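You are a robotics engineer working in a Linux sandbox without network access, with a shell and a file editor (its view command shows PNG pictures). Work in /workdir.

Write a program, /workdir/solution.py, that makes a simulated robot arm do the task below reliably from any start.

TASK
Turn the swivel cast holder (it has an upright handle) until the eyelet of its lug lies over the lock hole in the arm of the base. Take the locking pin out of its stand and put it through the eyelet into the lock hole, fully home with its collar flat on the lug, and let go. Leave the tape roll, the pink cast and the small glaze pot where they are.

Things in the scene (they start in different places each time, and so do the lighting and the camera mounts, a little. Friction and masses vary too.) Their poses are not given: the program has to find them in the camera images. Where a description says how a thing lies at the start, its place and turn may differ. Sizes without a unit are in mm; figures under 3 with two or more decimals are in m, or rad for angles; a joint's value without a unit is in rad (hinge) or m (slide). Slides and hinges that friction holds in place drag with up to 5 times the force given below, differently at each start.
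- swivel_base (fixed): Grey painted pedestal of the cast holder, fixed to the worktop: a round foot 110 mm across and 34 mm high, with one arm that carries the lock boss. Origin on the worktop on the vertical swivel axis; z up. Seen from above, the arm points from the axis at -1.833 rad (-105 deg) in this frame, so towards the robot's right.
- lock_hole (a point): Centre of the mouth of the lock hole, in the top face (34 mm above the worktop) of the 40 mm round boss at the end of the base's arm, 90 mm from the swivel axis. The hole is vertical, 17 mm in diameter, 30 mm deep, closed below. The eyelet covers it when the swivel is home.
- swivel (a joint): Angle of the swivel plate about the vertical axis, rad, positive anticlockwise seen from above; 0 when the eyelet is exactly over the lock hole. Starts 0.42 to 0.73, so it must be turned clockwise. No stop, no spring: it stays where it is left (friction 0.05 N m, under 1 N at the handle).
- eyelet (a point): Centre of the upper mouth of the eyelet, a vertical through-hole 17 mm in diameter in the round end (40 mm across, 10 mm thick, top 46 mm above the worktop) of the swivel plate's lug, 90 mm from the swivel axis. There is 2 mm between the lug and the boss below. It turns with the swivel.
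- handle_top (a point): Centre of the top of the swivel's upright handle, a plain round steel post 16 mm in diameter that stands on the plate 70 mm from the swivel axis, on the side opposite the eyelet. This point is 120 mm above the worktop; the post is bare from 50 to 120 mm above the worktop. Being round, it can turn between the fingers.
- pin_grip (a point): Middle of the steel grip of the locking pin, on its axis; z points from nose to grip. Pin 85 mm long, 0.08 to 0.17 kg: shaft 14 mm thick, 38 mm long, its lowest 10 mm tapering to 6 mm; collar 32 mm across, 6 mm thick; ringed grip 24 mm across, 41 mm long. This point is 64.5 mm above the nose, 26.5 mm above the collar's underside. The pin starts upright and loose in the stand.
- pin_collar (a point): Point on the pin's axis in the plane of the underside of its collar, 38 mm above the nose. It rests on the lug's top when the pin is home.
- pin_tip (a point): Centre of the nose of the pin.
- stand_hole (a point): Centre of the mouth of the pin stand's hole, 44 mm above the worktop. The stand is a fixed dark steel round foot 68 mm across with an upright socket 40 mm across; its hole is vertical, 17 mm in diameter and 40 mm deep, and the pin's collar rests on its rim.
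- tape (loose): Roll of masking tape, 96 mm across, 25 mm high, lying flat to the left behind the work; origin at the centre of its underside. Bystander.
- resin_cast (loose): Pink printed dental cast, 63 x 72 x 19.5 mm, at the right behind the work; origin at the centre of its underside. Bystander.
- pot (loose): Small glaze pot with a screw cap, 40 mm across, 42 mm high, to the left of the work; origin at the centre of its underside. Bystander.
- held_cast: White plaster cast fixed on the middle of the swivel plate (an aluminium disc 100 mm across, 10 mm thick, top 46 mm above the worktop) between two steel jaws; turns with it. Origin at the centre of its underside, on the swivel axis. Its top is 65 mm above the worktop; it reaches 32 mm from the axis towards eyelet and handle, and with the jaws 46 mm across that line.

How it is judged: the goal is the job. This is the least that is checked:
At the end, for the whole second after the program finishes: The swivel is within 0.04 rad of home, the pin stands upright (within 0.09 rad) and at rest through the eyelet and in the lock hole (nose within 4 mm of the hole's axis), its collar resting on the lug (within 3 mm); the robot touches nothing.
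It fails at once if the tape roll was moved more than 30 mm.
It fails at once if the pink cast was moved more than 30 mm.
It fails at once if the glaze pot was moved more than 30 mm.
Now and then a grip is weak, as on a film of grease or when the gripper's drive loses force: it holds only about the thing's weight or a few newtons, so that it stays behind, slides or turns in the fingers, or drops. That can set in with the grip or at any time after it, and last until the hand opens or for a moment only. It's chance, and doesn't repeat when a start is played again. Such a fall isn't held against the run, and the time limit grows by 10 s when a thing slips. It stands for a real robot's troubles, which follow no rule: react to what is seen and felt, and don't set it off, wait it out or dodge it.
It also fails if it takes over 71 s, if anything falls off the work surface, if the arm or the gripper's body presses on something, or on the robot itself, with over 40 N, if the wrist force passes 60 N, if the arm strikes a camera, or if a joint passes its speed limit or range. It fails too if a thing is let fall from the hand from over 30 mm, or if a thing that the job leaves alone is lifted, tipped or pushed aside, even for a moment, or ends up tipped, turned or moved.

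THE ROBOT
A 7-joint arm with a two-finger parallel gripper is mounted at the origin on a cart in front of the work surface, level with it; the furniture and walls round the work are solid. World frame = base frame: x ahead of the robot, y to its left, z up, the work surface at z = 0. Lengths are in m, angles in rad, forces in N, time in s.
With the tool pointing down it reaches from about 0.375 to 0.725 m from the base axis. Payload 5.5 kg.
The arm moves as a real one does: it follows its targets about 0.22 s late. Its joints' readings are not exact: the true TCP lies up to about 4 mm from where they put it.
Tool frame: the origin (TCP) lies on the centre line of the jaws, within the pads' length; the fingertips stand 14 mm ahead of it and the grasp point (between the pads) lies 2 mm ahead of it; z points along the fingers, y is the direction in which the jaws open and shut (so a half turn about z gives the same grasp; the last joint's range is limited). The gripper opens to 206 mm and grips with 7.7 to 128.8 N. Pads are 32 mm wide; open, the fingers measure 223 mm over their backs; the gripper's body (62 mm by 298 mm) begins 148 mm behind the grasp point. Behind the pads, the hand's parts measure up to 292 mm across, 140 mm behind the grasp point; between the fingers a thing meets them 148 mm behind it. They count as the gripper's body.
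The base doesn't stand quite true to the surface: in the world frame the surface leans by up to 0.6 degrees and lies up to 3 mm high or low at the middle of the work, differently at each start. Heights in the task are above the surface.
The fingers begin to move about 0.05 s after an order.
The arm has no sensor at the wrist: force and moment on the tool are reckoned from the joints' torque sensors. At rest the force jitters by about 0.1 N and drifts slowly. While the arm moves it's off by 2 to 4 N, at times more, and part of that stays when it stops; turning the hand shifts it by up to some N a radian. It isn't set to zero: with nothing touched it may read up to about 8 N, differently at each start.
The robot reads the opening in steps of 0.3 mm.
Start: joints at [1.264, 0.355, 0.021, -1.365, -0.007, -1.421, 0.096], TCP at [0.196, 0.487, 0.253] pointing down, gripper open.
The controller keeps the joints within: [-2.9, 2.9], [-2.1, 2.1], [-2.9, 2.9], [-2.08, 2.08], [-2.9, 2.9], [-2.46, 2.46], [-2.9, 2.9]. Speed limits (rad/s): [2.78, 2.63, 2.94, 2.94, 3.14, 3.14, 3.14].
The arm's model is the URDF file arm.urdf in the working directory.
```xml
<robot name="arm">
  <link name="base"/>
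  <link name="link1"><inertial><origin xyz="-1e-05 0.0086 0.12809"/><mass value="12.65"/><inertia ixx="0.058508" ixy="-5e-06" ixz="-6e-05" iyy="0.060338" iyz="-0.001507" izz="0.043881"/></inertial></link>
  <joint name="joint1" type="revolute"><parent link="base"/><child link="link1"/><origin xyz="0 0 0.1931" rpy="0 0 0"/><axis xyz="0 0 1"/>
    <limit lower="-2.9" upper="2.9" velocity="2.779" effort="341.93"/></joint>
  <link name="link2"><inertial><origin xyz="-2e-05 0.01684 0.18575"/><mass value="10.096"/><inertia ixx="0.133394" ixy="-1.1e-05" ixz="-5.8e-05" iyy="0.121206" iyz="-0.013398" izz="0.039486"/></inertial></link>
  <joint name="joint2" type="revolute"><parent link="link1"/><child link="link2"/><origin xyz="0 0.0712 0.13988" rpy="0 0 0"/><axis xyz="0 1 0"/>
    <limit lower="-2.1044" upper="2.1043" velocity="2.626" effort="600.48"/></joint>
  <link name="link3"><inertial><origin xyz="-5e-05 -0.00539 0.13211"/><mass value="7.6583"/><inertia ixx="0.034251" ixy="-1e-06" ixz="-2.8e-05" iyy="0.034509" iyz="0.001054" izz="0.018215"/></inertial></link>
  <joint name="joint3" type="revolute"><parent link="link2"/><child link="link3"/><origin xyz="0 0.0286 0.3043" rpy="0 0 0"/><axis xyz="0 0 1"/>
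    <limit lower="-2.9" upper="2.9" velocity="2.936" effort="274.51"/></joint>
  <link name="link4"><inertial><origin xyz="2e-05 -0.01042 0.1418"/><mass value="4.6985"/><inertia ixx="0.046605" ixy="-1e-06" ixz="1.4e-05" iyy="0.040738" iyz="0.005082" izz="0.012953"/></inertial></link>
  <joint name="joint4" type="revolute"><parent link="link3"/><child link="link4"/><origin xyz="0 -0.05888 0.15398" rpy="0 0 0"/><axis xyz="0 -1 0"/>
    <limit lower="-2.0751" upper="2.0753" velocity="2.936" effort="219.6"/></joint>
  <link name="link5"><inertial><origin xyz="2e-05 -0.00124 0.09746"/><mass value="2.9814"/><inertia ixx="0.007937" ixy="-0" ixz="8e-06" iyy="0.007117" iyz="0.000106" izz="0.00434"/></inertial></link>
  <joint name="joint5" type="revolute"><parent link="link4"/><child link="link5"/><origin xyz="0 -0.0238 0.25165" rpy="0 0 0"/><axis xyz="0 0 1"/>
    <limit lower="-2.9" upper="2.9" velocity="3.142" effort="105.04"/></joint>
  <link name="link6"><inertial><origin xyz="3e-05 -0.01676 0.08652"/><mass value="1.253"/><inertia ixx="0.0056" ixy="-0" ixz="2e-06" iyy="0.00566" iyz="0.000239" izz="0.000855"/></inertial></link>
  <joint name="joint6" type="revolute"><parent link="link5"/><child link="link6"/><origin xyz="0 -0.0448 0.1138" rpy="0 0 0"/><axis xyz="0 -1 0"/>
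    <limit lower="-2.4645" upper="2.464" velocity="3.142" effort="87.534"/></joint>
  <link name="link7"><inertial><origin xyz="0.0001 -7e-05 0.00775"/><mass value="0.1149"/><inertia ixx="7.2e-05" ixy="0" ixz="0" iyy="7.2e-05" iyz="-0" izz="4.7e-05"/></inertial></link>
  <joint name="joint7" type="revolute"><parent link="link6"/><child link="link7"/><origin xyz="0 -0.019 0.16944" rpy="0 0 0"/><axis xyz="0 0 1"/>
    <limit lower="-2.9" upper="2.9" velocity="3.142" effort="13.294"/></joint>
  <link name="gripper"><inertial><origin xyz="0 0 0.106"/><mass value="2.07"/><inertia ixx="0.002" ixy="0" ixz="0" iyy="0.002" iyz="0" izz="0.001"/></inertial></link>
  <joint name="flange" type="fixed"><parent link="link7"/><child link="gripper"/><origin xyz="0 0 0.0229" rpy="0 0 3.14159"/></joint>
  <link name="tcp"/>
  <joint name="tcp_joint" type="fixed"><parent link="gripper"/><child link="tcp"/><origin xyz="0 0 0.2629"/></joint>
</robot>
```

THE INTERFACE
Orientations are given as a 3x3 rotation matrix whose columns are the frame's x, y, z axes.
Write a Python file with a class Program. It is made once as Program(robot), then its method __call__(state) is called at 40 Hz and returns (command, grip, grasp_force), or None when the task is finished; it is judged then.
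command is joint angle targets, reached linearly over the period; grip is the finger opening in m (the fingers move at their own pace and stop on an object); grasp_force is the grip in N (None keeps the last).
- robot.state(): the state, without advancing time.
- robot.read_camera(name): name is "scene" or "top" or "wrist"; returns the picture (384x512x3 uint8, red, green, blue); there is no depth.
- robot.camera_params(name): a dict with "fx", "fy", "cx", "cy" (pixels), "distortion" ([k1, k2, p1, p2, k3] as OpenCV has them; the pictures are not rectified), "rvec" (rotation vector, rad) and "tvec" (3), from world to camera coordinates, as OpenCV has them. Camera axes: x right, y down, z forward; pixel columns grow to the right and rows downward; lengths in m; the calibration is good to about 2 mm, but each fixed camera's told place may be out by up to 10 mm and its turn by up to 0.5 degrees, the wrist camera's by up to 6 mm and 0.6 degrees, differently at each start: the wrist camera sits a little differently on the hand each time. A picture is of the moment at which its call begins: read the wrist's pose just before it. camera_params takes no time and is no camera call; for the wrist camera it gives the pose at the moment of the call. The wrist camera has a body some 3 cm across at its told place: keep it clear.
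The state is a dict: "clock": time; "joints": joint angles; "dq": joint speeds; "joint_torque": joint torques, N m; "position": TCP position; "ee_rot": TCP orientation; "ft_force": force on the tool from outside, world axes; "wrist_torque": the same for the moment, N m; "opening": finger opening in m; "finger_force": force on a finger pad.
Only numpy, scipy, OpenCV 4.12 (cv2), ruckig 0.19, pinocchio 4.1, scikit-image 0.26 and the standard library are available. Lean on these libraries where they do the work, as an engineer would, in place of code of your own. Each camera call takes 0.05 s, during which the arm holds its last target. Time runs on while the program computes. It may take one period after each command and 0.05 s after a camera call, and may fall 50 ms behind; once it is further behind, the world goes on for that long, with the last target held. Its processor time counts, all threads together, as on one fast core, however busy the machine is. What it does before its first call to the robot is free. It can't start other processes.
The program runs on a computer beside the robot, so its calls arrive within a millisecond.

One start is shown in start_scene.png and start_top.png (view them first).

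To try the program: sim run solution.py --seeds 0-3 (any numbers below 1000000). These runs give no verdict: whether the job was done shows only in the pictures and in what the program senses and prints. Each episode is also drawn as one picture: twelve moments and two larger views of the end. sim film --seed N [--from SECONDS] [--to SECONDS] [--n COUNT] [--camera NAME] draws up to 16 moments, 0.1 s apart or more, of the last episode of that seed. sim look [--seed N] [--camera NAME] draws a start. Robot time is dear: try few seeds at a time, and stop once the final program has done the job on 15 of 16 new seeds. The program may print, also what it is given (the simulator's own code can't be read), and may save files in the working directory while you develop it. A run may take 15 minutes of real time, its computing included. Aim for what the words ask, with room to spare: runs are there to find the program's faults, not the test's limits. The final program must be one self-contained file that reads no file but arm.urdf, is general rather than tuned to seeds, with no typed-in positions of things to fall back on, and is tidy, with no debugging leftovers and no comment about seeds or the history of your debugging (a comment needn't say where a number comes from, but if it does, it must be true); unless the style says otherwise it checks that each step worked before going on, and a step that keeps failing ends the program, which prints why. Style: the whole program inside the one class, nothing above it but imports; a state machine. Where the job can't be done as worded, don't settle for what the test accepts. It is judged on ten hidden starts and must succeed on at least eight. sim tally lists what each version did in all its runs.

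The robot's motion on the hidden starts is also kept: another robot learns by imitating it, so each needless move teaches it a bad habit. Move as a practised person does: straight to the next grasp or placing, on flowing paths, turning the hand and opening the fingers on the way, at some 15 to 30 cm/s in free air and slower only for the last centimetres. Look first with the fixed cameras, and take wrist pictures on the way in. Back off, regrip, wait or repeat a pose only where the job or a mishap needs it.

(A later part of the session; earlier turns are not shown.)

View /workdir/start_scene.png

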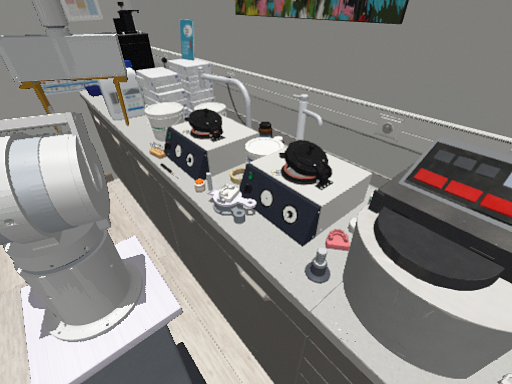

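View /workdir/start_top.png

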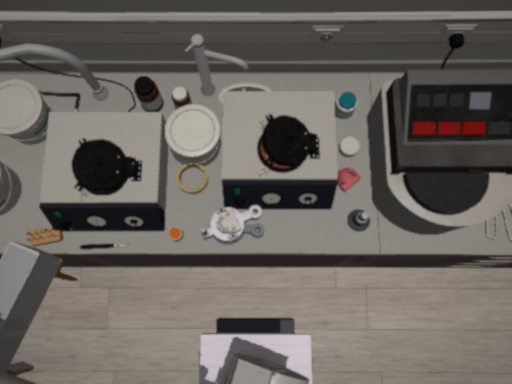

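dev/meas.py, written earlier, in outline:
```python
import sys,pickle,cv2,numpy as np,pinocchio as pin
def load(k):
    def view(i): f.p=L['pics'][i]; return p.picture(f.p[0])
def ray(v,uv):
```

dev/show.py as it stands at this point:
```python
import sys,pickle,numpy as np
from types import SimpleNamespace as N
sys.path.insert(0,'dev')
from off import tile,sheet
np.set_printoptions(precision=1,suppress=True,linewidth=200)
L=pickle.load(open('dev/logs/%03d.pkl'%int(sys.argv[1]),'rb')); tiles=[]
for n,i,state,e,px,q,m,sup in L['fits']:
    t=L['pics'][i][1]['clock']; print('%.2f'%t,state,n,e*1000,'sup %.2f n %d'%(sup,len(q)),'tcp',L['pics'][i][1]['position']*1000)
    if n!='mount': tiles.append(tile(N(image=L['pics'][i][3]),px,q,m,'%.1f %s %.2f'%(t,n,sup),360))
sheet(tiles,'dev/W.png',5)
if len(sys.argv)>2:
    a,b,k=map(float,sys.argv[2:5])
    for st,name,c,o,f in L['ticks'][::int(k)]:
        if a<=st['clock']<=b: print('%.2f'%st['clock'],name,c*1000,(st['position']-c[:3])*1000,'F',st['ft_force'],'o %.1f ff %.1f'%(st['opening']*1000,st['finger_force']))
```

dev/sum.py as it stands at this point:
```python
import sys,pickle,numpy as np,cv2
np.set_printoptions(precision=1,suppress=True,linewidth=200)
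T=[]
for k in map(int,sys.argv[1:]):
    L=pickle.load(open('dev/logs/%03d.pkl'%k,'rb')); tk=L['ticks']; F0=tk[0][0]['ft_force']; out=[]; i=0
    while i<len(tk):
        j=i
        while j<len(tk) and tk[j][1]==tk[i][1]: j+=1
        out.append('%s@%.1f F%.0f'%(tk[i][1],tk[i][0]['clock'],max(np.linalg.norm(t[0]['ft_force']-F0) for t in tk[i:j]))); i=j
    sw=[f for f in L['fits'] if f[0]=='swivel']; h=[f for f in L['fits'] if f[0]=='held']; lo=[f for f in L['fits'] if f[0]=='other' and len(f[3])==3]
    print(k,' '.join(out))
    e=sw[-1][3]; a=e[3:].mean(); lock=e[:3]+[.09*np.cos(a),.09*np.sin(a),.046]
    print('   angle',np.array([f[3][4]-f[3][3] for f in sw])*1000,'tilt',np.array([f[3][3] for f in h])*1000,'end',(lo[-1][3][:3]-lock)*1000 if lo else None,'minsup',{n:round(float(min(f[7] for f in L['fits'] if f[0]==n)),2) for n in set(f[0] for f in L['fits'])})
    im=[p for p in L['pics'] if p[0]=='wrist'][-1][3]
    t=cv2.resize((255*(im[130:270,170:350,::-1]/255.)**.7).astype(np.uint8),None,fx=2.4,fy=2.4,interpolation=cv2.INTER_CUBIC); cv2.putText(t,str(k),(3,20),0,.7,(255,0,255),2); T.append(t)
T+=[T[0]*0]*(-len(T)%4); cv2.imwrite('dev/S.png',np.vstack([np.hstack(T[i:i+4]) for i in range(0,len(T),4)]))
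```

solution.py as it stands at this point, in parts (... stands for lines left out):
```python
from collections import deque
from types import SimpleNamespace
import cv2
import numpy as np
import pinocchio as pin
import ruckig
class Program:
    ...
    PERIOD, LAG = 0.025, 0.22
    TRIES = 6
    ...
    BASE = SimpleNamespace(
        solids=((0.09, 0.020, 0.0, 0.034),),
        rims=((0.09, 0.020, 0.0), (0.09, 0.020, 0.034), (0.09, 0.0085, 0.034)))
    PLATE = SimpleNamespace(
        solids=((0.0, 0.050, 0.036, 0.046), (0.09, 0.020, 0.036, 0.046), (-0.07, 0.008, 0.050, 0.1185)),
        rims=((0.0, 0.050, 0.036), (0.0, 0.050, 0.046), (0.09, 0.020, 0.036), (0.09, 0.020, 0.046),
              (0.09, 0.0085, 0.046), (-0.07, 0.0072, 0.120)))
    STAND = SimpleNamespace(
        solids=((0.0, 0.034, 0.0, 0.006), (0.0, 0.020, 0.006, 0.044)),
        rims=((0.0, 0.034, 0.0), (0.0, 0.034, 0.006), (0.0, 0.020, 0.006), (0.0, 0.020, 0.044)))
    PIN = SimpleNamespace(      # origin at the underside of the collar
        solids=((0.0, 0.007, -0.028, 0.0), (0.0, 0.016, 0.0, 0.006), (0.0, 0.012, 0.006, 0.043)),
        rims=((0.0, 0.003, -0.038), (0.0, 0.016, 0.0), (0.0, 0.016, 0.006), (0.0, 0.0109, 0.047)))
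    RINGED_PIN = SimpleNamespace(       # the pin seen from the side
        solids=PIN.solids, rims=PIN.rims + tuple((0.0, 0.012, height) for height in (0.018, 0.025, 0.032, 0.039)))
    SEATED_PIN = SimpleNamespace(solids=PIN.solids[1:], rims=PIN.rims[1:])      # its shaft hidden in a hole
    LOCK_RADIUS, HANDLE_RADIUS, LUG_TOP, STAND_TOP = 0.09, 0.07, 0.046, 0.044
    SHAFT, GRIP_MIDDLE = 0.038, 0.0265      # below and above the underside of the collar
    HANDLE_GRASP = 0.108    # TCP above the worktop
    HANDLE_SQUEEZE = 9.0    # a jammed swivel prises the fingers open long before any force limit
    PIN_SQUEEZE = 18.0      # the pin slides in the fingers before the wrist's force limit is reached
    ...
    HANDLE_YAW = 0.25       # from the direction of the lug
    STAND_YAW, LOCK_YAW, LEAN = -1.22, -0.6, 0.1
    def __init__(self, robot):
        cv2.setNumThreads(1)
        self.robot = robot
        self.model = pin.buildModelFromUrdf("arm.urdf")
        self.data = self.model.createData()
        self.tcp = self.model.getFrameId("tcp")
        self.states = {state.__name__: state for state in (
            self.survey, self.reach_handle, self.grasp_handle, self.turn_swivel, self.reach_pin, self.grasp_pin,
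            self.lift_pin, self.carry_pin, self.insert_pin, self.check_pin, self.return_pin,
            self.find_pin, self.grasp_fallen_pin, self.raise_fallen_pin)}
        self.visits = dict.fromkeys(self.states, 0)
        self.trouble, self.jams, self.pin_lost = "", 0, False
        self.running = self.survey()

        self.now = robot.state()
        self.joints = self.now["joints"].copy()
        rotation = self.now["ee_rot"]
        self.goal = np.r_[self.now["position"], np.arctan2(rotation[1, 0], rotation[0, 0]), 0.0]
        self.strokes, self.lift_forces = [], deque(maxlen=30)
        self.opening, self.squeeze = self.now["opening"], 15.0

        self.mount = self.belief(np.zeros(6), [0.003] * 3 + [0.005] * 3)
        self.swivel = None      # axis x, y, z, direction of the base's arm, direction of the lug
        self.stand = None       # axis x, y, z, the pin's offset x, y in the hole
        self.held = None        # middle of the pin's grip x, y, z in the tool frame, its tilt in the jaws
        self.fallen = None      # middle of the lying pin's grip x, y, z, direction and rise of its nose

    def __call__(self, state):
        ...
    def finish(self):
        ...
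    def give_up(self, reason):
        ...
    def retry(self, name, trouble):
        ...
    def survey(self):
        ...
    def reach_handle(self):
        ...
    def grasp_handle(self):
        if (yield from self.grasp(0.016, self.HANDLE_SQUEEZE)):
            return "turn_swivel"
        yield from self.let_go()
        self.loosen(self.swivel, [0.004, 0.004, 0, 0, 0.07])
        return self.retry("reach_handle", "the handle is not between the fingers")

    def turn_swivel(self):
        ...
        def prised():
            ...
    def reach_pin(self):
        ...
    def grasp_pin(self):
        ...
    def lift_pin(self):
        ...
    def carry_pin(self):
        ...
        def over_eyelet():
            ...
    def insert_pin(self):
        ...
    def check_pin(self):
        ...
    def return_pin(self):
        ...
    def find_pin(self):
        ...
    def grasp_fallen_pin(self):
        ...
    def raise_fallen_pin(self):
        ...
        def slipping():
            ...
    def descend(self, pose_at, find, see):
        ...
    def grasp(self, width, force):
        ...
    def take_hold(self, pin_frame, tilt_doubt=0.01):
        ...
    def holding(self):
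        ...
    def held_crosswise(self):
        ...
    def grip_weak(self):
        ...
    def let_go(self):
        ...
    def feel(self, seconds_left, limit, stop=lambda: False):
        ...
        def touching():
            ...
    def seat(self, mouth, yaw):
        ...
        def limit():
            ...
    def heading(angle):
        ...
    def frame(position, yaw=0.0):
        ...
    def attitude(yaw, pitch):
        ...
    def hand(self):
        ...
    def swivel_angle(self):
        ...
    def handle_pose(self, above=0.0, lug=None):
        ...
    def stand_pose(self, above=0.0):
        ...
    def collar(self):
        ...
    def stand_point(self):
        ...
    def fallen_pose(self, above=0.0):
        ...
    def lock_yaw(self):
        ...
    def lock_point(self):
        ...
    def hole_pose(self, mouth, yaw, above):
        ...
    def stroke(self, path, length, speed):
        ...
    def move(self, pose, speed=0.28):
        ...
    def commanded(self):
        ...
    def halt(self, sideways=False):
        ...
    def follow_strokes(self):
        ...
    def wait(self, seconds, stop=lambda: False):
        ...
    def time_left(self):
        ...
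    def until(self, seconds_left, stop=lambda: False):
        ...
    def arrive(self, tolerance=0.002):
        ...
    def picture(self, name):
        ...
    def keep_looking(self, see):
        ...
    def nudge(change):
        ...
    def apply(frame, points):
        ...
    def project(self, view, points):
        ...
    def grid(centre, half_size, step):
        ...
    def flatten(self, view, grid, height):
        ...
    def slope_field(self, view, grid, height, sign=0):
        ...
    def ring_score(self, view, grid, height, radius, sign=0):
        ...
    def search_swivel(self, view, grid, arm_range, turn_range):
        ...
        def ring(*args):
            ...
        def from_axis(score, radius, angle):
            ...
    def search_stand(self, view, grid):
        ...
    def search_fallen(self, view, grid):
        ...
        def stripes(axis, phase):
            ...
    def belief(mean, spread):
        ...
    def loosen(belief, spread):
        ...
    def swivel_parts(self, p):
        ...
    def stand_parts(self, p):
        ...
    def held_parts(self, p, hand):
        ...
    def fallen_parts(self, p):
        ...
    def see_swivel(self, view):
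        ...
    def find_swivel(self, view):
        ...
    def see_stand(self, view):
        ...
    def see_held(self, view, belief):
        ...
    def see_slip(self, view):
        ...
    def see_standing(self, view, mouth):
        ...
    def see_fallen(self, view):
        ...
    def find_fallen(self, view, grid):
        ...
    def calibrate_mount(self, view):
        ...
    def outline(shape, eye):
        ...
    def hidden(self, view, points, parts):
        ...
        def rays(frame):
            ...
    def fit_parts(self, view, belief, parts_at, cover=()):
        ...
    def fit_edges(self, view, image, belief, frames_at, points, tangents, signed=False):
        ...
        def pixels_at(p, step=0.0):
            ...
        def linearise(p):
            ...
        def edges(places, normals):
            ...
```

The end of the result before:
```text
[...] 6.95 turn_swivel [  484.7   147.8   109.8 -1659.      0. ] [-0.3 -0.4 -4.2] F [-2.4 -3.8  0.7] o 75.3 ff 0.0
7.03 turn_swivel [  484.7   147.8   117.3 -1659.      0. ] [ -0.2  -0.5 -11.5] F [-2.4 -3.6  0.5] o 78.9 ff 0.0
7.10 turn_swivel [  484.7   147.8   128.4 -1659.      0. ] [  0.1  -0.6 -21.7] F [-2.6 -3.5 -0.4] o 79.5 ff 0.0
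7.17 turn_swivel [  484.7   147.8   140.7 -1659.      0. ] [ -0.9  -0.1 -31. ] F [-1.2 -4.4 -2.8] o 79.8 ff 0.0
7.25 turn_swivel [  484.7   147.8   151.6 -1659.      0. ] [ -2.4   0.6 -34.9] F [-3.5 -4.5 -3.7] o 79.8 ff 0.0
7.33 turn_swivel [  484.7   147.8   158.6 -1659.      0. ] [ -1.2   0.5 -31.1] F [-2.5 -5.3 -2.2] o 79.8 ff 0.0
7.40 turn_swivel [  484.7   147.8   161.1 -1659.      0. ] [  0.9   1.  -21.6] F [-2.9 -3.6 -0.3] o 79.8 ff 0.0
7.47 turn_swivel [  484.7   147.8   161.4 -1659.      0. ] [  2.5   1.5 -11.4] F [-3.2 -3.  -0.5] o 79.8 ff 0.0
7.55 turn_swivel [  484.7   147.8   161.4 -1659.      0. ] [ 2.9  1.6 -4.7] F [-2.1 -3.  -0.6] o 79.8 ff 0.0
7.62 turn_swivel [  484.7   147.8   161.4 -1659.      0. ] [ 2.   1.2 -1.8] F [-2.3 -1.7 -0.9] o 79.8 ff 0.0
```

```bash
cd /workdir && cat > dev/jam.py <<'E'
import sys; sys.path.insert(0,'dev')
from meas import *
import os
np.set_printoptions(precision=1,suppress=True,linewidth=200)
T=[]
for k in range(len(os.listdir('dev/logs'))):
    try: L,p,view=load(k)
    except Exception as e: print(k,'x'); continue
    sw=[f for f in L['fits'] if f[0]=='swivel']
    if not sw: continue
    t=[f for f in sw if f[2]=='turn_swivel']
    e=(t or sw)[-1][3]; s=sw[0][3]
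    F=p.frame(e[:3],e[4])
    print(k,'axis',e[:2]*1000,'arm %.2f start lug %.2f end lug %.2f  off %.2f'%(e[3],s[4],e[4],e[4]-e[3]),'jaw corner',1000*F.act(np.array([.015,.046,0]))[:2],'handle',1000*F.act(np.array([-.07,0,0]))[:2])
    if abs(e[4]-e[3])>.1 and t or (e[1]>.03 and e[0]>.455):
        v=view((t or sw)[-1][1]); g=p.grid(np.array([.5,.06,0]),(.07,.07),.0004)
        im=np.exp(p.flatten(v,g,.06))-12; im=(255*(im.clip(0,255)/255)**.5).astype(np.uint8)[::-1,::-1,::-1].copy()
        cv2.putText(im,'%d off %.2f'%(k,e[4]-e[3]),(3,20),0,.7,(255,0,255),2); T.append(im)
T+=[T[0]*0]*(-len(T)%4); cv2.imwrite('dev/W.png',np.vstack([np.hstack(T[i:i+4]) for i in range(0,len(T),4)]))
E
python dev/jam.py
```

View /workdir/dev/W.png

```text
0 axis [474.3 -19.5] arm -1.85 start lug -1.24 end lug -1.85  off -0.00 jaw corner [514.3 -46.7] handle [493.9  47.7]
1 axis [477.2 -57.6] arm -1.84 start lug -1.12 end lug -1.85  off -0.01 jaw corner [517.2 -84.7] handle [496.5   9.7]
2 axis [469.5 -55.5] arm -1.90 start lug -1.42 end lug -1.89  off 0.00 jaw corner [508.3 -84.3] handle [491.7  10.9]
3 axis [476.2  85.3] arm -1.78 start lug -1.06 end lug -1.79  off -0.00 jaw corner [517.9  60.8] handle [491.2 153.7]
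4 axis [456.7 -37.2] arm -1.80 start lug -1.15 end lug -1.81  off -0.00 jaw corner [497.9 -62.5] handle [473.   30.9]
5 axis [460.2  83.8] arm -1.93 start lug -1.42 end lug -1.93  off 0.00 jaw corner [498.   53.6] handle [484.9 149.4]
6 axis [461.3   6.7] arm -1.80 start lug -1.29 end lug -1.80  off 0.00 jaw corner [502.7 -18.3] handle [477.1  74.9]
7 axis [473.7  62.5] arm -1.80 start lug -1.18 end lug -1.78  off 0.01 jaw corner [515.5  38.1] handle [488.4 130.9]
8 axis [466.7  65.9] arm -1.90 start lug -1.47 end lug -1.88  off 0.02 jaw corner [506.1  37.8] handle [487.7 132.6]
9 axis [477.3  21.5] arm -1.82 start lug -1.19 end lug -1.83  off -0.00 jaw corner [518.   -4.6] handle [494.9  89.3]
10 axis [469.  -18.2] arm -1.77 start lug -1.19 end lug -1.78  off -0.01 jaw corner [510.9 -42.3] handle [483.3  50.3]
11 axis [474.   -1.7] arm -1.87 start lug -1.18 end lug -1.87  off -0.00 jaw corner [513.4 -29.7] handle [494.9  65.1]
12 axis [456.5 -33.5] arm -1.82 start lug -1.36 end lug -1.82  off -0.00 jaw corner [497.5 -59.2] handle [473.6  34.4]
13 axis [472.4  17.1] arm -1.68 start lug -0.87 end lug -0.87  off 0.81 jaw corner [517.3  35.2] handle [427.4  70.7]
14 axis [467.   65.6] arm -1.90 start lug -1.47 end lug -1.47  off 0.43 jaw corner [514.3  55.4] handle [459.7 135.2]
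15 axis [478.2  15.6] arm -1.76 start lug -1.05 end lug -1.78  off -0.02 jaw corner [520.1  -8.7] handle [492.8  84. ]
16 axis [466.7  65.8] arm -1.89 start lug -1.47 end lug -1.65  off 0.24 jaw corner [511.3  47. ] handle [472.4 135.5]
17 axis [464.9  49.4] arm -1.77 start lug -1.10 end lug -1.77  off -0.00 jaw corner [507.   25.7] handle [478.6 118. ]
18 axis [472.9  65.8] arm -1.82 start lug -1.31 end lug -1.38  off 0.44 jaw corner [520.9  59.9] handle [459.5 134.5]
19 axis [473.8  60.8] arm -1.79 start lug -1.16 end lug -1.78  off 0.01 jaw corner [515.7  36.6] handle [488.3 129.3]
20 axis [459.7  61.7] arm -1.86 start lug -1.29 end lug -1.55  off 0.31 jaw corner [506.1  47.8] handle [458.  131.6]
21 axis [469.  -18.1] arm -1.77 start lug -1.19 end lug -1.78  off -0.01 jaw corner [510.9 -42.2] handle [483.4  50.4]
22 axis [469.6 -17.5] arm -1.77 start lug -1.19 end lug -1.78  off -0.01 jaw corner [511.5 -41.7] handle [484.1  51. ]
23 axis [477.   78.8] arm -1.91 start lug -1.39 end lug -1.63  off 0.28 jaw corner [522.   61.2] handle [481.  148.7]
24 axis [455.4 -11.6] arm -1.89 start lug -1.34 end lug -1.91  off -0.02 jaw corner [493.8 -41.1] handle [478.7  54.4]
25 axis [456.4  86. ] arm -1.91 start lug -1.25 end lug -1.91  off 0.00 jaw corner [494.7  56.4] handle [480.  151.9]
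```

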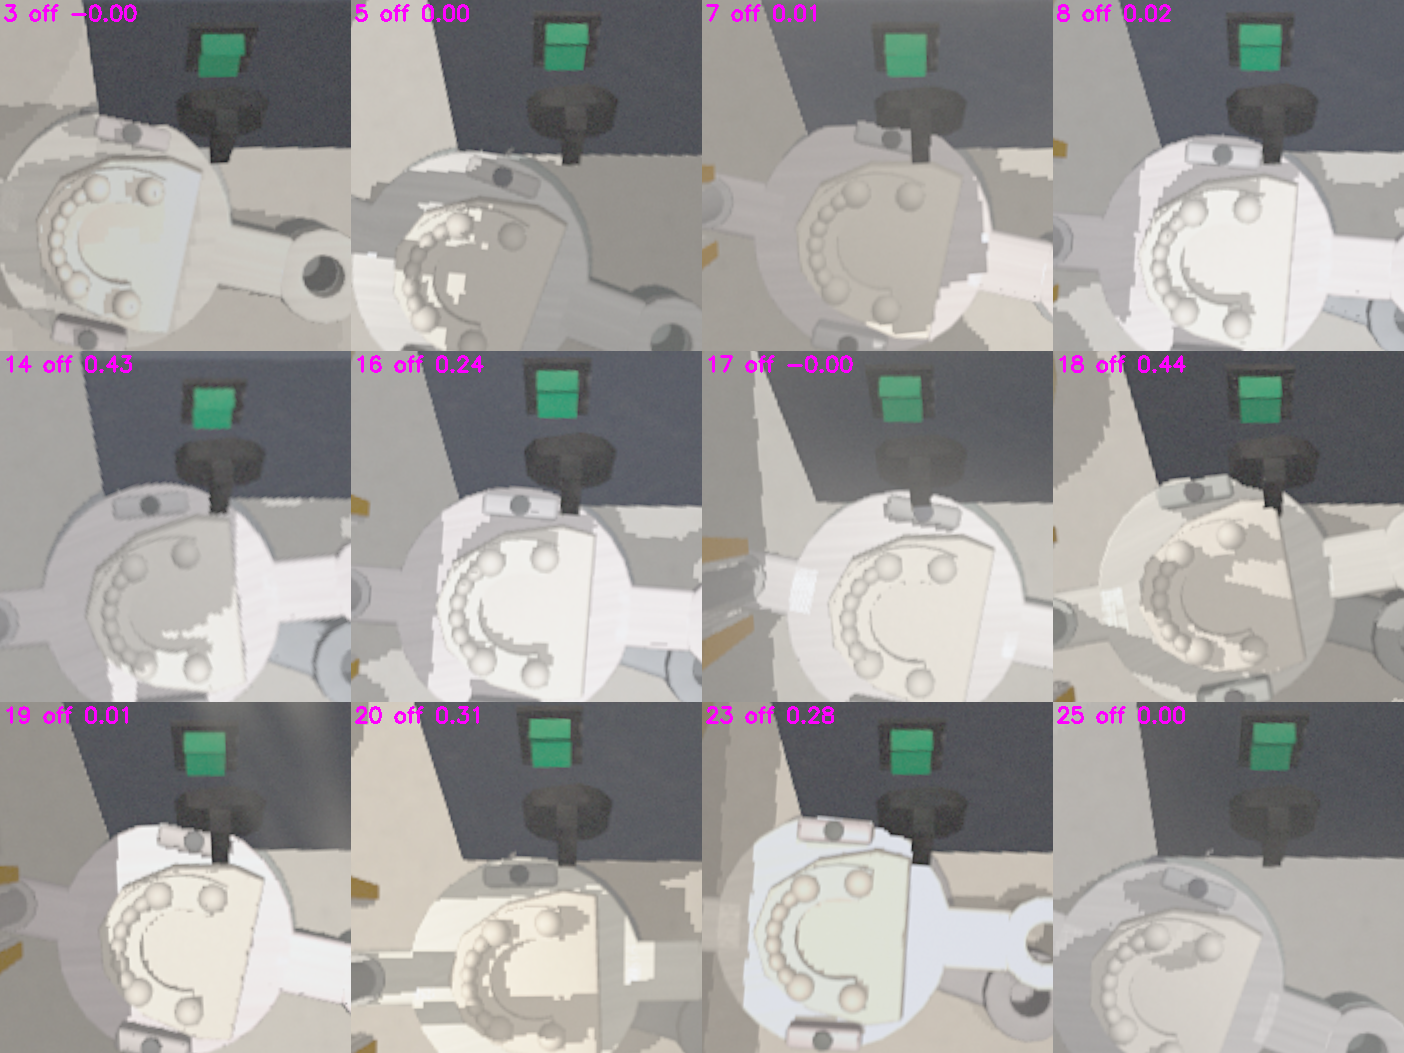

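```bash
cd /workdir && python dev/show.py 24 16.3 17 1 | grep -v "find_pin other" | cut -c1-170;  python dev/show.py 24 9 10.6 2 | grep -v " sup " | cut -c1-170; python dev/sum.py 25
```

View /workdir/pics/film_34_211.png

```text
0.00 survey mount [ 1.8 -5.3 -2.1  4.6  1.2  2.5] sup 0.98 n 112 tcp [195.4 486.9 252.1]
1.71 reach_handle mount [ 2.4 -5.3 -2.2  4.9  0.   3.9] sup 1.00 n 112 tcp [323.1 270.1 230.4]
2.66 reach_handle swivel [  456.5   -13.7     0.1 -1895.7 -1343.7] sup 0.77 n 393 tcp [438.7  68.6 207.8]
3.03 reach_handle swivel [  456.3   -12.7     0.2 -1894.3 -1342.6] sup 0.71 n 394 tcp [445.9  57.9 172.5]
4.81 turn_swivel swivel [  455.5   -11.9    -0.1 -1892.9 -1914.1] sup 0.62 n 300 tcp [478.6  54.  107.4]
5.33 turn_swivel swivel [  455.4   -11.6    -0.1 -1892.  -1909.9] sup 0.61 n 299 tcp [478.5  54.  107.4]
7.08 reach_pin stand [ 446.6 -242.6   -1.4   -0.2    0.3] sup 0.58 n 269 tcp [ 458.8 -163.1  160.4]
7.33 reach_pin stand [ 446.4 -240.9   -0.5   -0.3    0.1] sup 0.76 n 271 tcp [ 449.9 -216.4  157.6]
7.71 reach_pin stand [ 446.4 -238.6   -0.4   -0.2    0.2] sup 0.88 n 272 tcp [ 451.3 -241.1  134.6]
8.48 grasp_pin held [ -1.    0.2   0.8 105.3] sup 0.77 n 64 tcp [ 446.9 -238.9   71.2]
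9.11 lift_pin other [-0.5  0.3 -1.9 97.5] sup 0.81 n 63 tcp [ 445.2 -237.5   93.9]
9.11 lift_pin held [-1.1  0.3  0.6 95.9] sup 0.78 n 63 tcp [ 445.2 -237.5   93.9]
9.83 carry_pin other [ -0.7   0.4  -1.1 102.8] sup 0.87 n 63 tcp [ 434.2 -174.4  131. ]
9.83 carry_pin held [-0.9  0.4  0.4 87.1] sup 0.90 n 63 tcp [ 434.2 -174.4  131. ]
9.83 carry_pin swivel [  455.1   -11.5    -0.  -1892.1 -1910.5] sup 0.48 n 75 tcp [ 434.2 -174.4  131. ]
11.61 find_pin swivel [  454.7   -10.1    -0.2 -1892.2 -1910.8] sup 0.73 n 385 tcp [ 416.7 -138.   231.5]
13.68 grasp_fallen_pin fallen [ 404.4 -221.6   12.1  961.9   82.6] sup 0.74 n 301 tcp [ 401.9 -227.   191.2]
14.47 grasp_fallen_pin fallen [ 404.4 -220.9   12.4  955.8   79.1] sup 0.72 n 307 tcp [ 401.1 -223.   134.3]
16.30 grasp_fallen_pin [ 402.  -224.6   68.4  957.3 -260. ] [ 0.  -0.1  7.1] F [-1.5 -0.9  0. ] o 46.0 ff 0.0
16.32 grasp_fallen_pin [ 402.  -224.6   67.6  957.3 -260. ] [ 0.  -0.1  7.1] F [-1.3 -0.6 -0.2] o 46.0 ff 0.0
16.35 grasp_fallen_pin [ 402.  -224.6   66.9  957.2 -260. ] [ 0.  -0.1  7.1] F [-0.3 -0.1  0. ] o 46.0 ff 0.0
16.38 grasp_fallen_pin [ 402.  -224.6   66.1  957.2 -260. ] [ 0.  -0.1  7.1] F [-0.3 -0.1 -0.1] o 46.0 ff 0.0
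16.40 grasp_fallen_pin [ 402.  -224.6   65.4  957.1 -260. ] [ 0.  -0.1  7.1] F [-0.6  0.7 -0.1] o 46.0 ff 0.0
16.43 grasp_fallen_pin [ 402.  -224.5   64.6  957.  -260. ] [ 0.  -0.1  7.1] F [-0.5  1.2  0.7] o 46.0 ff 0.0
16.45 grasp_fallen_pin [ 402.  -224.5   63.9  957.  -260. ] [ 0.  -0.1  7.1] F [-1.   1.3  1. ] o 46.0 ff 0.0
16.48 grasp_fallen_pin [ 402.  -224.5   63.1  956.9 -260. ] [ 0.  -0.1  7. ] F [-0.9  0.7  1.1] o 46.0 ff 0.0
16.50 grasp_fallen_pin [ 402.  -224.5   62.4  956.8 -260. ] [ 0.  -0.1  7. ] F [-0.8  0.6  0.8] o 46.0 ff 0.0
16.52 grasp_fallen_pin [ 402.  -224.5   61.6  956.8 -260. ] [ 0.  -0.1  7.1] F [-0.5  0.5  1.3] o 46.0 ff 0.0
16.55 grasp_fallen_pin [ 402.  -224.5   60.9  956.7 -260. ] [ 0.  -0.1  7. ] F [-0.7  0.5  1. ] o 46.0 ff 0.0
16.57 grasp_fallen_pin [ 402.  -224.5   60.1  956.6 -260. ] [ 0.  -0.1  7.1] F [-0.9  0.4  0.8] o 46.0 ff 0.0
16.60 grasp_fallen_pin [ 402.  -224.5   59.4  956.6 -260. ] [ 0.  -0.1  7. ] F [-0.9  0.4  0.8] o 46.0 ff 0.0
16.62 grasp_fallen_pin [ 402.  -224.5   58.6  956.5 -260. ] [ 0.  -0.1  7. ] F [-1.4  0.3  0.5] o 46.0 ff 0.0
16.65 grasp_fallen_pin [ 402.  -224.5   57.9  956.4 -260. ] [ 0.  -0.1  7. ] F [-1.4  0.8  1.1] o 46.0 ff 0.0
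16.68 grasp_fallen_pin [ 402.  -224.5   57.1  956.4 -260. ] [ 0.  -0.1  7. ] F [-0.9  0.2  2.1] o 46.0 ff 0.0
16.70 grasp_fallen_pin [ 402.  -224.5   56.4  956.3 -260. ] [ 0.  -0.1  7. ] F [-0.3  0.6  2.7] o 46.0 ff 0.0
16.73 grasp_fallen_pin [ 402.  -224.5   55.6  956.2 -260. ] [ 0.  -0.1  7. ] F [-0.1  0.7  2.7] o 46.0 ff 0.0
16.75 grasp_fallen_pin [ 402.  -224.4   54.9  956.2 -260. ] [ 0.  -0.1  7.1] F [-0.4  0.6  2.5] o 46.0 ff 0.0
16.77 grasp_fallen_pin [ 402.  -224.4   54.1  956.1 -260. ] [ 0.  -0.1  7.1] F [-0.5  0.1  2.1] o 46.0 ff 0.0
16.80 grasp_fallen_pin [ 402.  -224.4   53.4  956.  -260. ] [ 0.  -0.1  7. ] F [-0.   1.3  1.8] o 46.0 ff 0.0
16.82 grasp_fallen_pin [ 402.  -224.4   52.6  956.  -260. ] [ 0.  -0.1  7.1] F [0.2 0.9 3.8] o 46.0 ff 1.2
16.85 grasp_fallen_pin [ 402.  -224.4   62.2  956.  -260. ] [ 0.1 -0.  -3.2] F [-0.5  2.  20.7] o 46.0 ff 9.3
16.88 grasp_fallen_pin [ 402.  -224.4   62.2  956.  -260. ] [ 0.3  0.1 -3.7] F [-6.5  0.7 48.1] o 46.0 ff 23.2
9.03 lift_pin [  446.2  -238.5   117.3 -1220.   -100. ] [ -0.9   1.6 -33.1] F [-0.9 -8.5 -4.7] o 23.6 ff 18.0
9.08 lift_pin [  446.2  -238.5   122.9 -1220.   -100. ] [ -1.    1.2 -32.3] F [-2.2 -7.  -4.7] o 23.6 ff 18.0
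9.18 carry_pin [  446.2  -238.3   127.3 -1219.5  -100. ] [ -0.8   0.1 -22.9] F [-2.9 -7.4 -5. ] o 23.6 ff 18.0
9.23 carry_pin [  446.1  -237.5   130.  -1215.7  -100. ] [ -0.1  -1.2 -19.1] F [-4.2 -7.4 -4.7] o 23.6 ff 18.0
9.28 carry_pin [  445.8  -235.1   131.  -1205.3   -99.9] [  1.1  -3.8 -14.7] F [-2.4 -7.3 -3.5] o 23.6 ff 18.0
9.33 carry_pin [  445.2  -230.7   131.1 -1185.8   -99.8] [  2.   -8.  -10.5] F [-3.3 -8.  -3.6] o 23.6 ff 18.0
9.38 carry_pin [  444.3  -224.    131.  -1156.4   -99.6] [  3.  -14.2  -7. ] F [-2.9 -8.  -4. ] o 23.6 ff 18.0
9.43 carry_pin [  443.1  -215.    130.9 -1117.3   -99.3] [  4.1 -22.1  -4.3] F [-3.9 -8.9 -3.7] o 23.6 ff 18.0
9.48 carry_pin [  441.6  -204.    130.7 -1068.7   -99. ] [  6.1 -31.6  -2. ] F [-4.3 -7.8 -4. ] o 23.6 ff 18.0
9.53 carry_pin [  439.9  -191.2   130.5 -1012.8   -98.6] [  8.  -41.4   0.1] F [ -3.2 -10.2  -2.6] o 23.6 ff 18.0
9.58 carry_pin [ 438.1 -177.6  130.3 -952.9  -98.2] [  7.8 -50.    1.5] F [-1.9 -8.2 -0.7] o 23.6 ff 18.0
9.63 carry_pin [ 436.2 -163.7  130.1 -892.1  -97.8] [  6.8 -56.9   2.1] F [ -1.  -10.1  -3.5] o 23.6 ff 18.0
9.68 carry_pin [ 434.3 -149.9  129.9 -831.5  -97.4] [  6.  -61.7   2.2] F [ -3.4 -10.5  -1.3] o 23.6 ff 18.0
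9.73 carry_pin [ 432.6 -136.7  129.7 -773.6  -97. ] [  5.5 -63.7   2. ] F [-2.6 -8.6 -1.2] o 23.6 ff 18.0
9.78 carry_pin [ 431.  -124.8  129.5 -721.6  -96.7] [  5.  -62.9   1.8] F [ -1.8 -10.1  -1.9] o 23.6 ff 18.0
9.83 carry_pin [ 429.7 -115.   129.4 -678.5  -96.4] [  4.6 -59.4   1.6] F [-2.7 -8.5 -2.5] o 23.6 ff 18.0
9.93 carry_pin [ 428.6 -107.4  129.2 -645.1  -96.2] [  2.3 -40.5   1.4] F [-1.8 -7.  -0.7] o 23.6 ff 18.0
9.98 carry_pin [ 427.9 -102.   129.2 -621.5  -96. ] [  1.4 -34.6   1.3] F [-2.  -5.7 -2.9] o 23.6 ff 18.0
10.03 carry_pin [ 427.5  -98.8  129.1 -607.6  -95.9] [  0.6 -28.7   1.3] F [-3.  -7.6 -1. ] o 25.4 ff 0.0
10.08 find_pin [ 427.3  -97.4  129.1 -601.5  -95.9] [  0.1 -22.7   1.4] F [-2.  -6.8 -1.5] o 29.6 ff 0.0
10.13 find_pin [ 427.2  -97.1  129.1 -600.   -95.9] [ -0.  -16.7   1.4] F [-1.5 -7.8  0.2] o 31.1 ff 0.0
10.18 find_pin [ 427.2  -97.1  129.1 -600.   -95.9] [  0.  -11.3   1.3] F [-0.7 -8.7 -0.8] o 31.7 ff 0.0
10.23 find_pin [ 427.2  -97.1  129.2 -600.   -95.9] [ 0.  -7.1  0.8] F [-2.  -7.3 -0.6] o 33.8 ff 0.0
10.28 find_pin [ 427.2  -97.1  130.1 -600.   -95.9] [-0.1 -4.2 -0.3] F [-0.3 -6.2 -1.2] o 42.5 ff 0.0
10.33 find_pin [ 427.2  -97.1  132.5 -600.   -95.9] [-0.1 -2.7 -2.9] F [-0.7 -5.6 -1.2] o 52.6 ff 0.0
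10.38 find_pin [ 427.2  -97.1  137.  -600.   -95.9] [-0.1 -2.1 -7.5] F [-0.4 -5.8 -0.6] o 57.4 ff 0.0
10.43 find_pin [ 427.2  -97.1  143.7 -600.   -95.9] [ -0.1  -2.  -14. ] F [-0.5 -6.2 -0.1] o 59.2 ff 0.0
10.48 find_pin [ 427.2  -97.1  152.1 -600.   -95.9] [  0.2  -2.2 -21.8] F [-1.5 -6.  -0.4] o 59.8 ff 0.0
10.53 find_pin [ 427.2  -97.1  161.5 -600.   -95.9] [ -0.3  -2.1 -30. ] F [-0.6 -6.5 -1.8] o 59.8 ff 0.0
10.58 find_pin [ 427.2  -97.1  171.2 -600.   -95.9] [ -2.3  -1.  -37. ] F [-1.5 -6.7 -4.1] o 60.1 ff 0.0
25 survey@0.0 F0 reach_handle@0.4 F6 grasp_handle@2.8 F5 turn_swivel@3.6 F23 reach_pin@5.2 F6 grasp_pin@7.4 F5 lift_pin@8.2 F12 carry_pin@8.8 F7 find_pin@9.3 F6 grasp_fallen_pin@10.8 F6 raise_fallen_pin@17.8 F5 carry_pin@22.2 F5 insert_pin@22.9 F15 check_pin@25.4 F6
   angle [663.3 659.8   1.2  -2.1  -5.3  -7.3  -8.6] tilt [  107.1    97.8 -1403.4 -1391.3 -1388.4 -1382. ] end [ 0.7 -0.4  0.2] minsup {'stand': 0.71, 'mount': 1.0, 'other': 0.18, 'fallen': 0.69, 'swivel': 0.58, 'held': 0.57}
```

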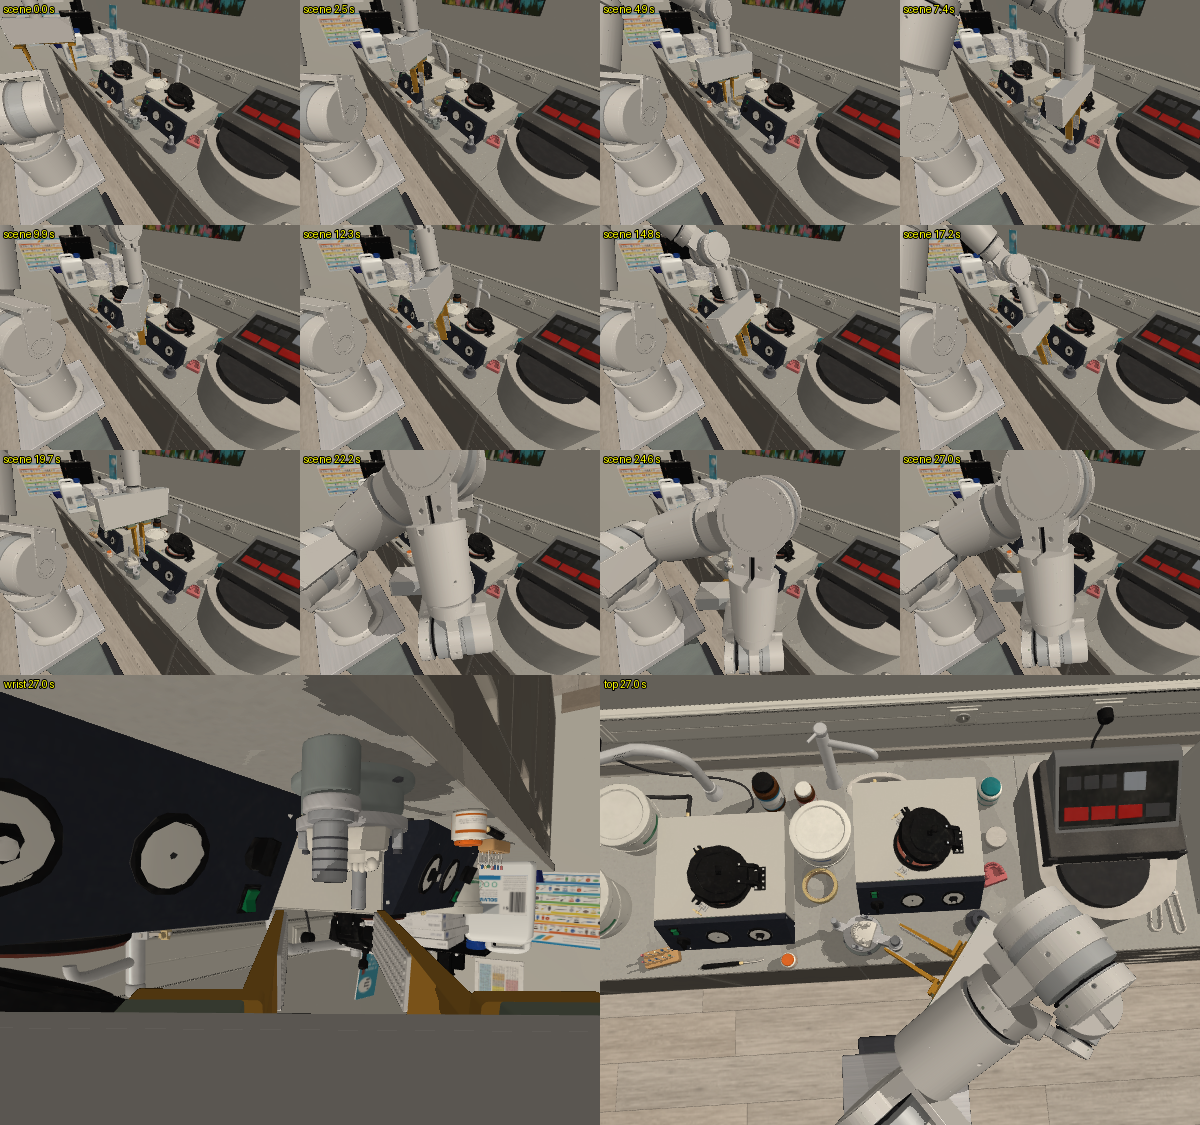

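```bash
cd /workdir && python dev/show.py 24 3.5 5.7 2 | grep -v " sup " | cut -c1-170; python dev/sum.py 6 9 10 11 12 15 17 19 | grep angle | cut -c1-120
```

```text
3.53 grasp_handle [  440.4    55.5   108.2 -1092.6     0. ] [-0.1  0.1  5.5] F [-2.7 -6.6 -1.6] o 38.0 ff 0.0
3.58 grasp_handle [  440.4    55.5   108.2 -1092.6     0. ] [-0.5 -0.1  3.2] F [-3.  -5.5 -1.1] o 38.0 ff 0.0
3.63 grasp_handle [  440.4    55.5   108.2 -1092.6     0. ] [-0.6 -0.3  1.9] F [-2.4 -5.1 -0.8] o 38.0 ff 0.0
3.68 grasp_handle [  440.4    55.5   108.2 -1092.6     0. ] [-0.3 -0.4  1.3] F [-2.1 -5.2 -1.1] o 36.2 ff 0.0
3.73 grasp_handle [  440.4    55.5   108.2 -1092.6     0. ] [ 0.2 -0.3  1.1] F [-1.8 -4.9 -1.4] o 27.5 ff 0.0
3.78 grasp_handle [  440.4    55.5   108.2 -1092.6     0. ] [ 0.6 -0.2  1.1] F [-2.  -5.1 -1.3] o 16.4 ff 0.0
3.83 turn_swivel [  440.5    55.5   109.2 -1094.4     0. ] [ 0.6 -0.2 -0. ] F [-3.5 -6.2  2. ] o 15.8 ff 8.2
3.88 turn_swivel [  441.4    55.7   109.2 -1106.9     0. ] [-0.2 -0.4 -0.1] F [-3.4 -5.7  7. ] o 15.8 ff 8.2
3.93 turn_swivel [  443.6    56.2   109.2 -1139.6     0. ] [-2.5 -0.8 -0.1] F [-3.2 -5.7  7.5] o 15.8 ff 9.0
3.98 turn_swivel [  447.1    56.7   109.2 -1189.6     0. ] [-5.9 -1.4 -0.1] F [-3.3 -6.   7.9] o 15.8 ff 9.0
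4.03 turn_swivel [  451.     57.1   109.2 -1246.4     0. ] [-9.9 -1.7 -0.3] F [ -2.  -11.5  17.4] o 15.8 ff 9.0
4.08 turn_swivel [  455.     57.3   109.2 -1303.5     0. ] [-13.5  -1.5  -0.8] F [ -3.9 -14.5  15.9] o 15.8 ff 9.0
4.13 turn_swivel [  459.     57.3   109.2 -1360.6     0. ] [-15.6  -0.8  -1.3] F [ -5.6 -14.7  15.5] o 15.8 ff 9.0
4.18 turn_swivel [  463.     57.    109.2 -1417.8     0. ] [-17.1  -0.1  -1.4] F [ -7.1 -12.7  17. ] o 15.8 ff 9.0
4.23 turn_swivel [  467.     56.5   109.2 -1474.9     0. ] [-18.    0.7  -1.4] F [ -7.1 -11.   13.6] o 15.8 ff 9.0
4.28 turn_swivel [  470.9    55.8   109.2 -1532.      0. ] [-18.3   1.7  -1.3] F [-8.1 -9.5 11.9] o 15.8 ff 9.0
4.33 turn_swivel [  474.5    54.9   109.2 -1584.9     0. ] [-18.1   2.7  -1.4] F [ -8.1 -10.1  15.2] o 15.8 ff 9.0
4.38 turn_swivel [  477.1    54.1   109.2 -1623.3     0. ] [-16.7   3.3  -1.4] F [ -8.  -12.   13.7] o 15.8 ff 9.0
4.43 turn_swivel [  478.3    53.8   109.2 -1640.6     0. ] [-14.    3.4  -1.4] F [ -9.2 -11.4  14.2] o 15.8 ff 9.0
4.48 turn_swivel [  478.5    53.7   109.2 -1644.3     0. ] [-10.5   2.9  -1.4] F [ -8.8 -12.2  13.7] o 15.8 ff 9.0
4.53 turn_swivel [  478.5    53.7   109.2 -1644.3     0. ] [-7.   2.2 -1.5] F [-11.1 -12.1  15.3] o 15.8 ff 9.0
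4.58 turn_swivel [  478.5    53.7   109.2 -1644.3     0. ] [-4.1  1.5 -1.6] F [ -9.9 -11.6  15. ] o 15.8 ff 9.0
4.63 turn_swivel [  478.5    53.7   109.2 -1644.3     0. ] [-2.   0.9 -1.7] F [ -9.6 -12.1  15.2] o 15.8 ff 9.0
4.68 turn_swivel [  478.5    53.7   109.2 -1644.3     0. ] [-0.7  0.5 -1.8] F [ -7.6 -11.8  16.3] o 15.8 ff 9.0
4.73 turn_swivel [  478.5    53.7   109.2 -1644.3     0. ] [-0.2  0.4 -1.8] F [ -7.5 -11.5  15.5] o 15.8 ff 9.0
4.78 turn_swivel [  478.5    53.7   109.2 -1644.3     0. ] [ 0.   0.3 -1.8] F [ -7.3 -12.3  12.3] o 15.8 ff 9.0
4.88 turn_swivel [  478.4    53.7   109.2 -1642.6     0. ] [ 0.2  0.3 -1.8] F [ -6.7 -12.5   9.9] o 15.8 ff 9.0
4.93 turn_swivel [  477.8    53.9   109.2 -1633.7     0. ] [ 0.7  0.1 -1.8] F [ -6.6 -13.    9. ] o 15.8 ff 9.0
4.98 turn_swivel [  477.2    54.1   109.2 -1624.8     0. ] [ 1.3 -0.1 -1.8] F [ -6.7 -12.8   8.6] o 15.8 ff 9.0
5.03 turn_swivel [  477.1    54.2   109.2 -1623.1     0. ] [ 1.4 -0.1 -1.8] F [ -6.7 -12.8   8.5] o 15.8 ff 9.0
5.08 turn_swivel [  477.1    54.2   109.2 -1623.1     0. ] [ 1.4 -0.1 -1.8] F [ -7.  -12.8   8.6] o 15.8 ff 9.0
5.13 turn_swivel [  477.1    54.2   109.2 -1623.1     0. ] [ 1.4 -0.1 -1.8] F [ -6.7 -12.8   8.4] o 15.8 ff 9.0
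5.18 turn_swivel [  477.1    54.2   109.2 -1623.1     0. ] [ 1.4 -0.1 -1.8] F [ -6.4 -12.9   8.3] o 15.8 ff 9.0
5.23 turn_swivel [  477.1    54.2   109.2 -1623.1     0. ] [ 1.5 -0.1 -1.8] F [ -6.5 -12.5   8.6] o 15.8 ff 9.0
5.28 turn_swivel [  477.1    54.2   109.2 -1623.1     0. ] [ 1.4 -0.1 -1.8] F [ -6.6 -12.6   8.5] o 15.8 ff 9.0
5.33 turn_swivel [  477.1    54.2   109.2 -1623.1     0. ] [ 1.4 -0.1 -1.8] F [ -6.4 -12.2   8.3] o 15.8 ff 9.0
5.43 turn_swivel [  477.1    54.2   109.2 -1623.1     0. ] [ 1.4 -0.1 -1.8] F [ -6.4 -12.1   8.1] o 15.8 ff 9.0
5.48 turn_swivel [  477.1    54.2   109.2 -1623.1     0. ] [ 1.4 -0.1 -1.9] F [-4.  -6.6 -1. ] o 21.2 ff 0.0
5.53 turn_swivel [  477.1    54.2   109.6 -1623.1     0. ] [ 1.4 -0.  -2.3] F [-4.5 -5.6 -2. ] o 31.7 ff 0.0
5.58 turn_swivel [  477.1    54.2   111.2 -1623.1     0. ] [ 1.4 -0.  -3.8] F [-4.6 -5.2 -2.3] o 42.8 ff 0.0
5.63 turn_swivel [  477.1    54.2   114.6 -1623.1     0. ] [ 1.4 -0.  -7.2] F [-3.9 -5.5 -2.2] o 48.1 ff 0.0
5.68 turn_swivel [  477.1    54.2   120.1 -1623.1     0. ] [  0.6   0.1 -12.8] F [-3.3 -5.5 -2.2] o 49.9 ff 0.0
   angle [512.3 511.4   2.3   1.8] tilt [104.8 105.3 111.9 111.6 118.6] end None minsup {'mount': 1.0, 'stand': 0.9, 'lo
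   angle [637.5 635.8  -4.3  -4.2] tilt [106.6 102.3 104.  105.4 104.6 110.9 128.2 131.7 142.4] end None minsup {'mount'
   angle [582.4 582.6  -6.2  -5.6] tilt [106.5 107.4 110.7 116.1 115.7] end None minsup {'mount': 1.0, 'stand': 0.91, 'l
   angle [693.1 694.3  -3.1  -3.4] tilt [107.7 105.7 114.5 114.9 107.4] end None minsup {'mount': 1.0, 'stand': 0.75, 'l
   angle [458.4 458.2  -1.8  -1.4] tilt [107.9 102.1 106.6 107.8 109.4] end None minsup {'mount': 1.0, 'stand': 0.89, 'l
   angle [712.6 711.4 -17.2 -17.6 -18.8] tilt [104.2 101.9 100.7  93.6  94.7] end None minsup {'mount': 0.93, 'stand': 0
   angle [662.  661.4  -2.1   0.3  -0.6] tilt [104.5  98.2 100.1 100.7 105. ] end None minsup {'mount': 0.99, 'stand': 0
   angle [626.1 626.6  11.4  11.8  10.8] tilt [105.3  93.   89.1  85.8  97.2] end None minsup {'mount': 0.93, 'stand': 0
```

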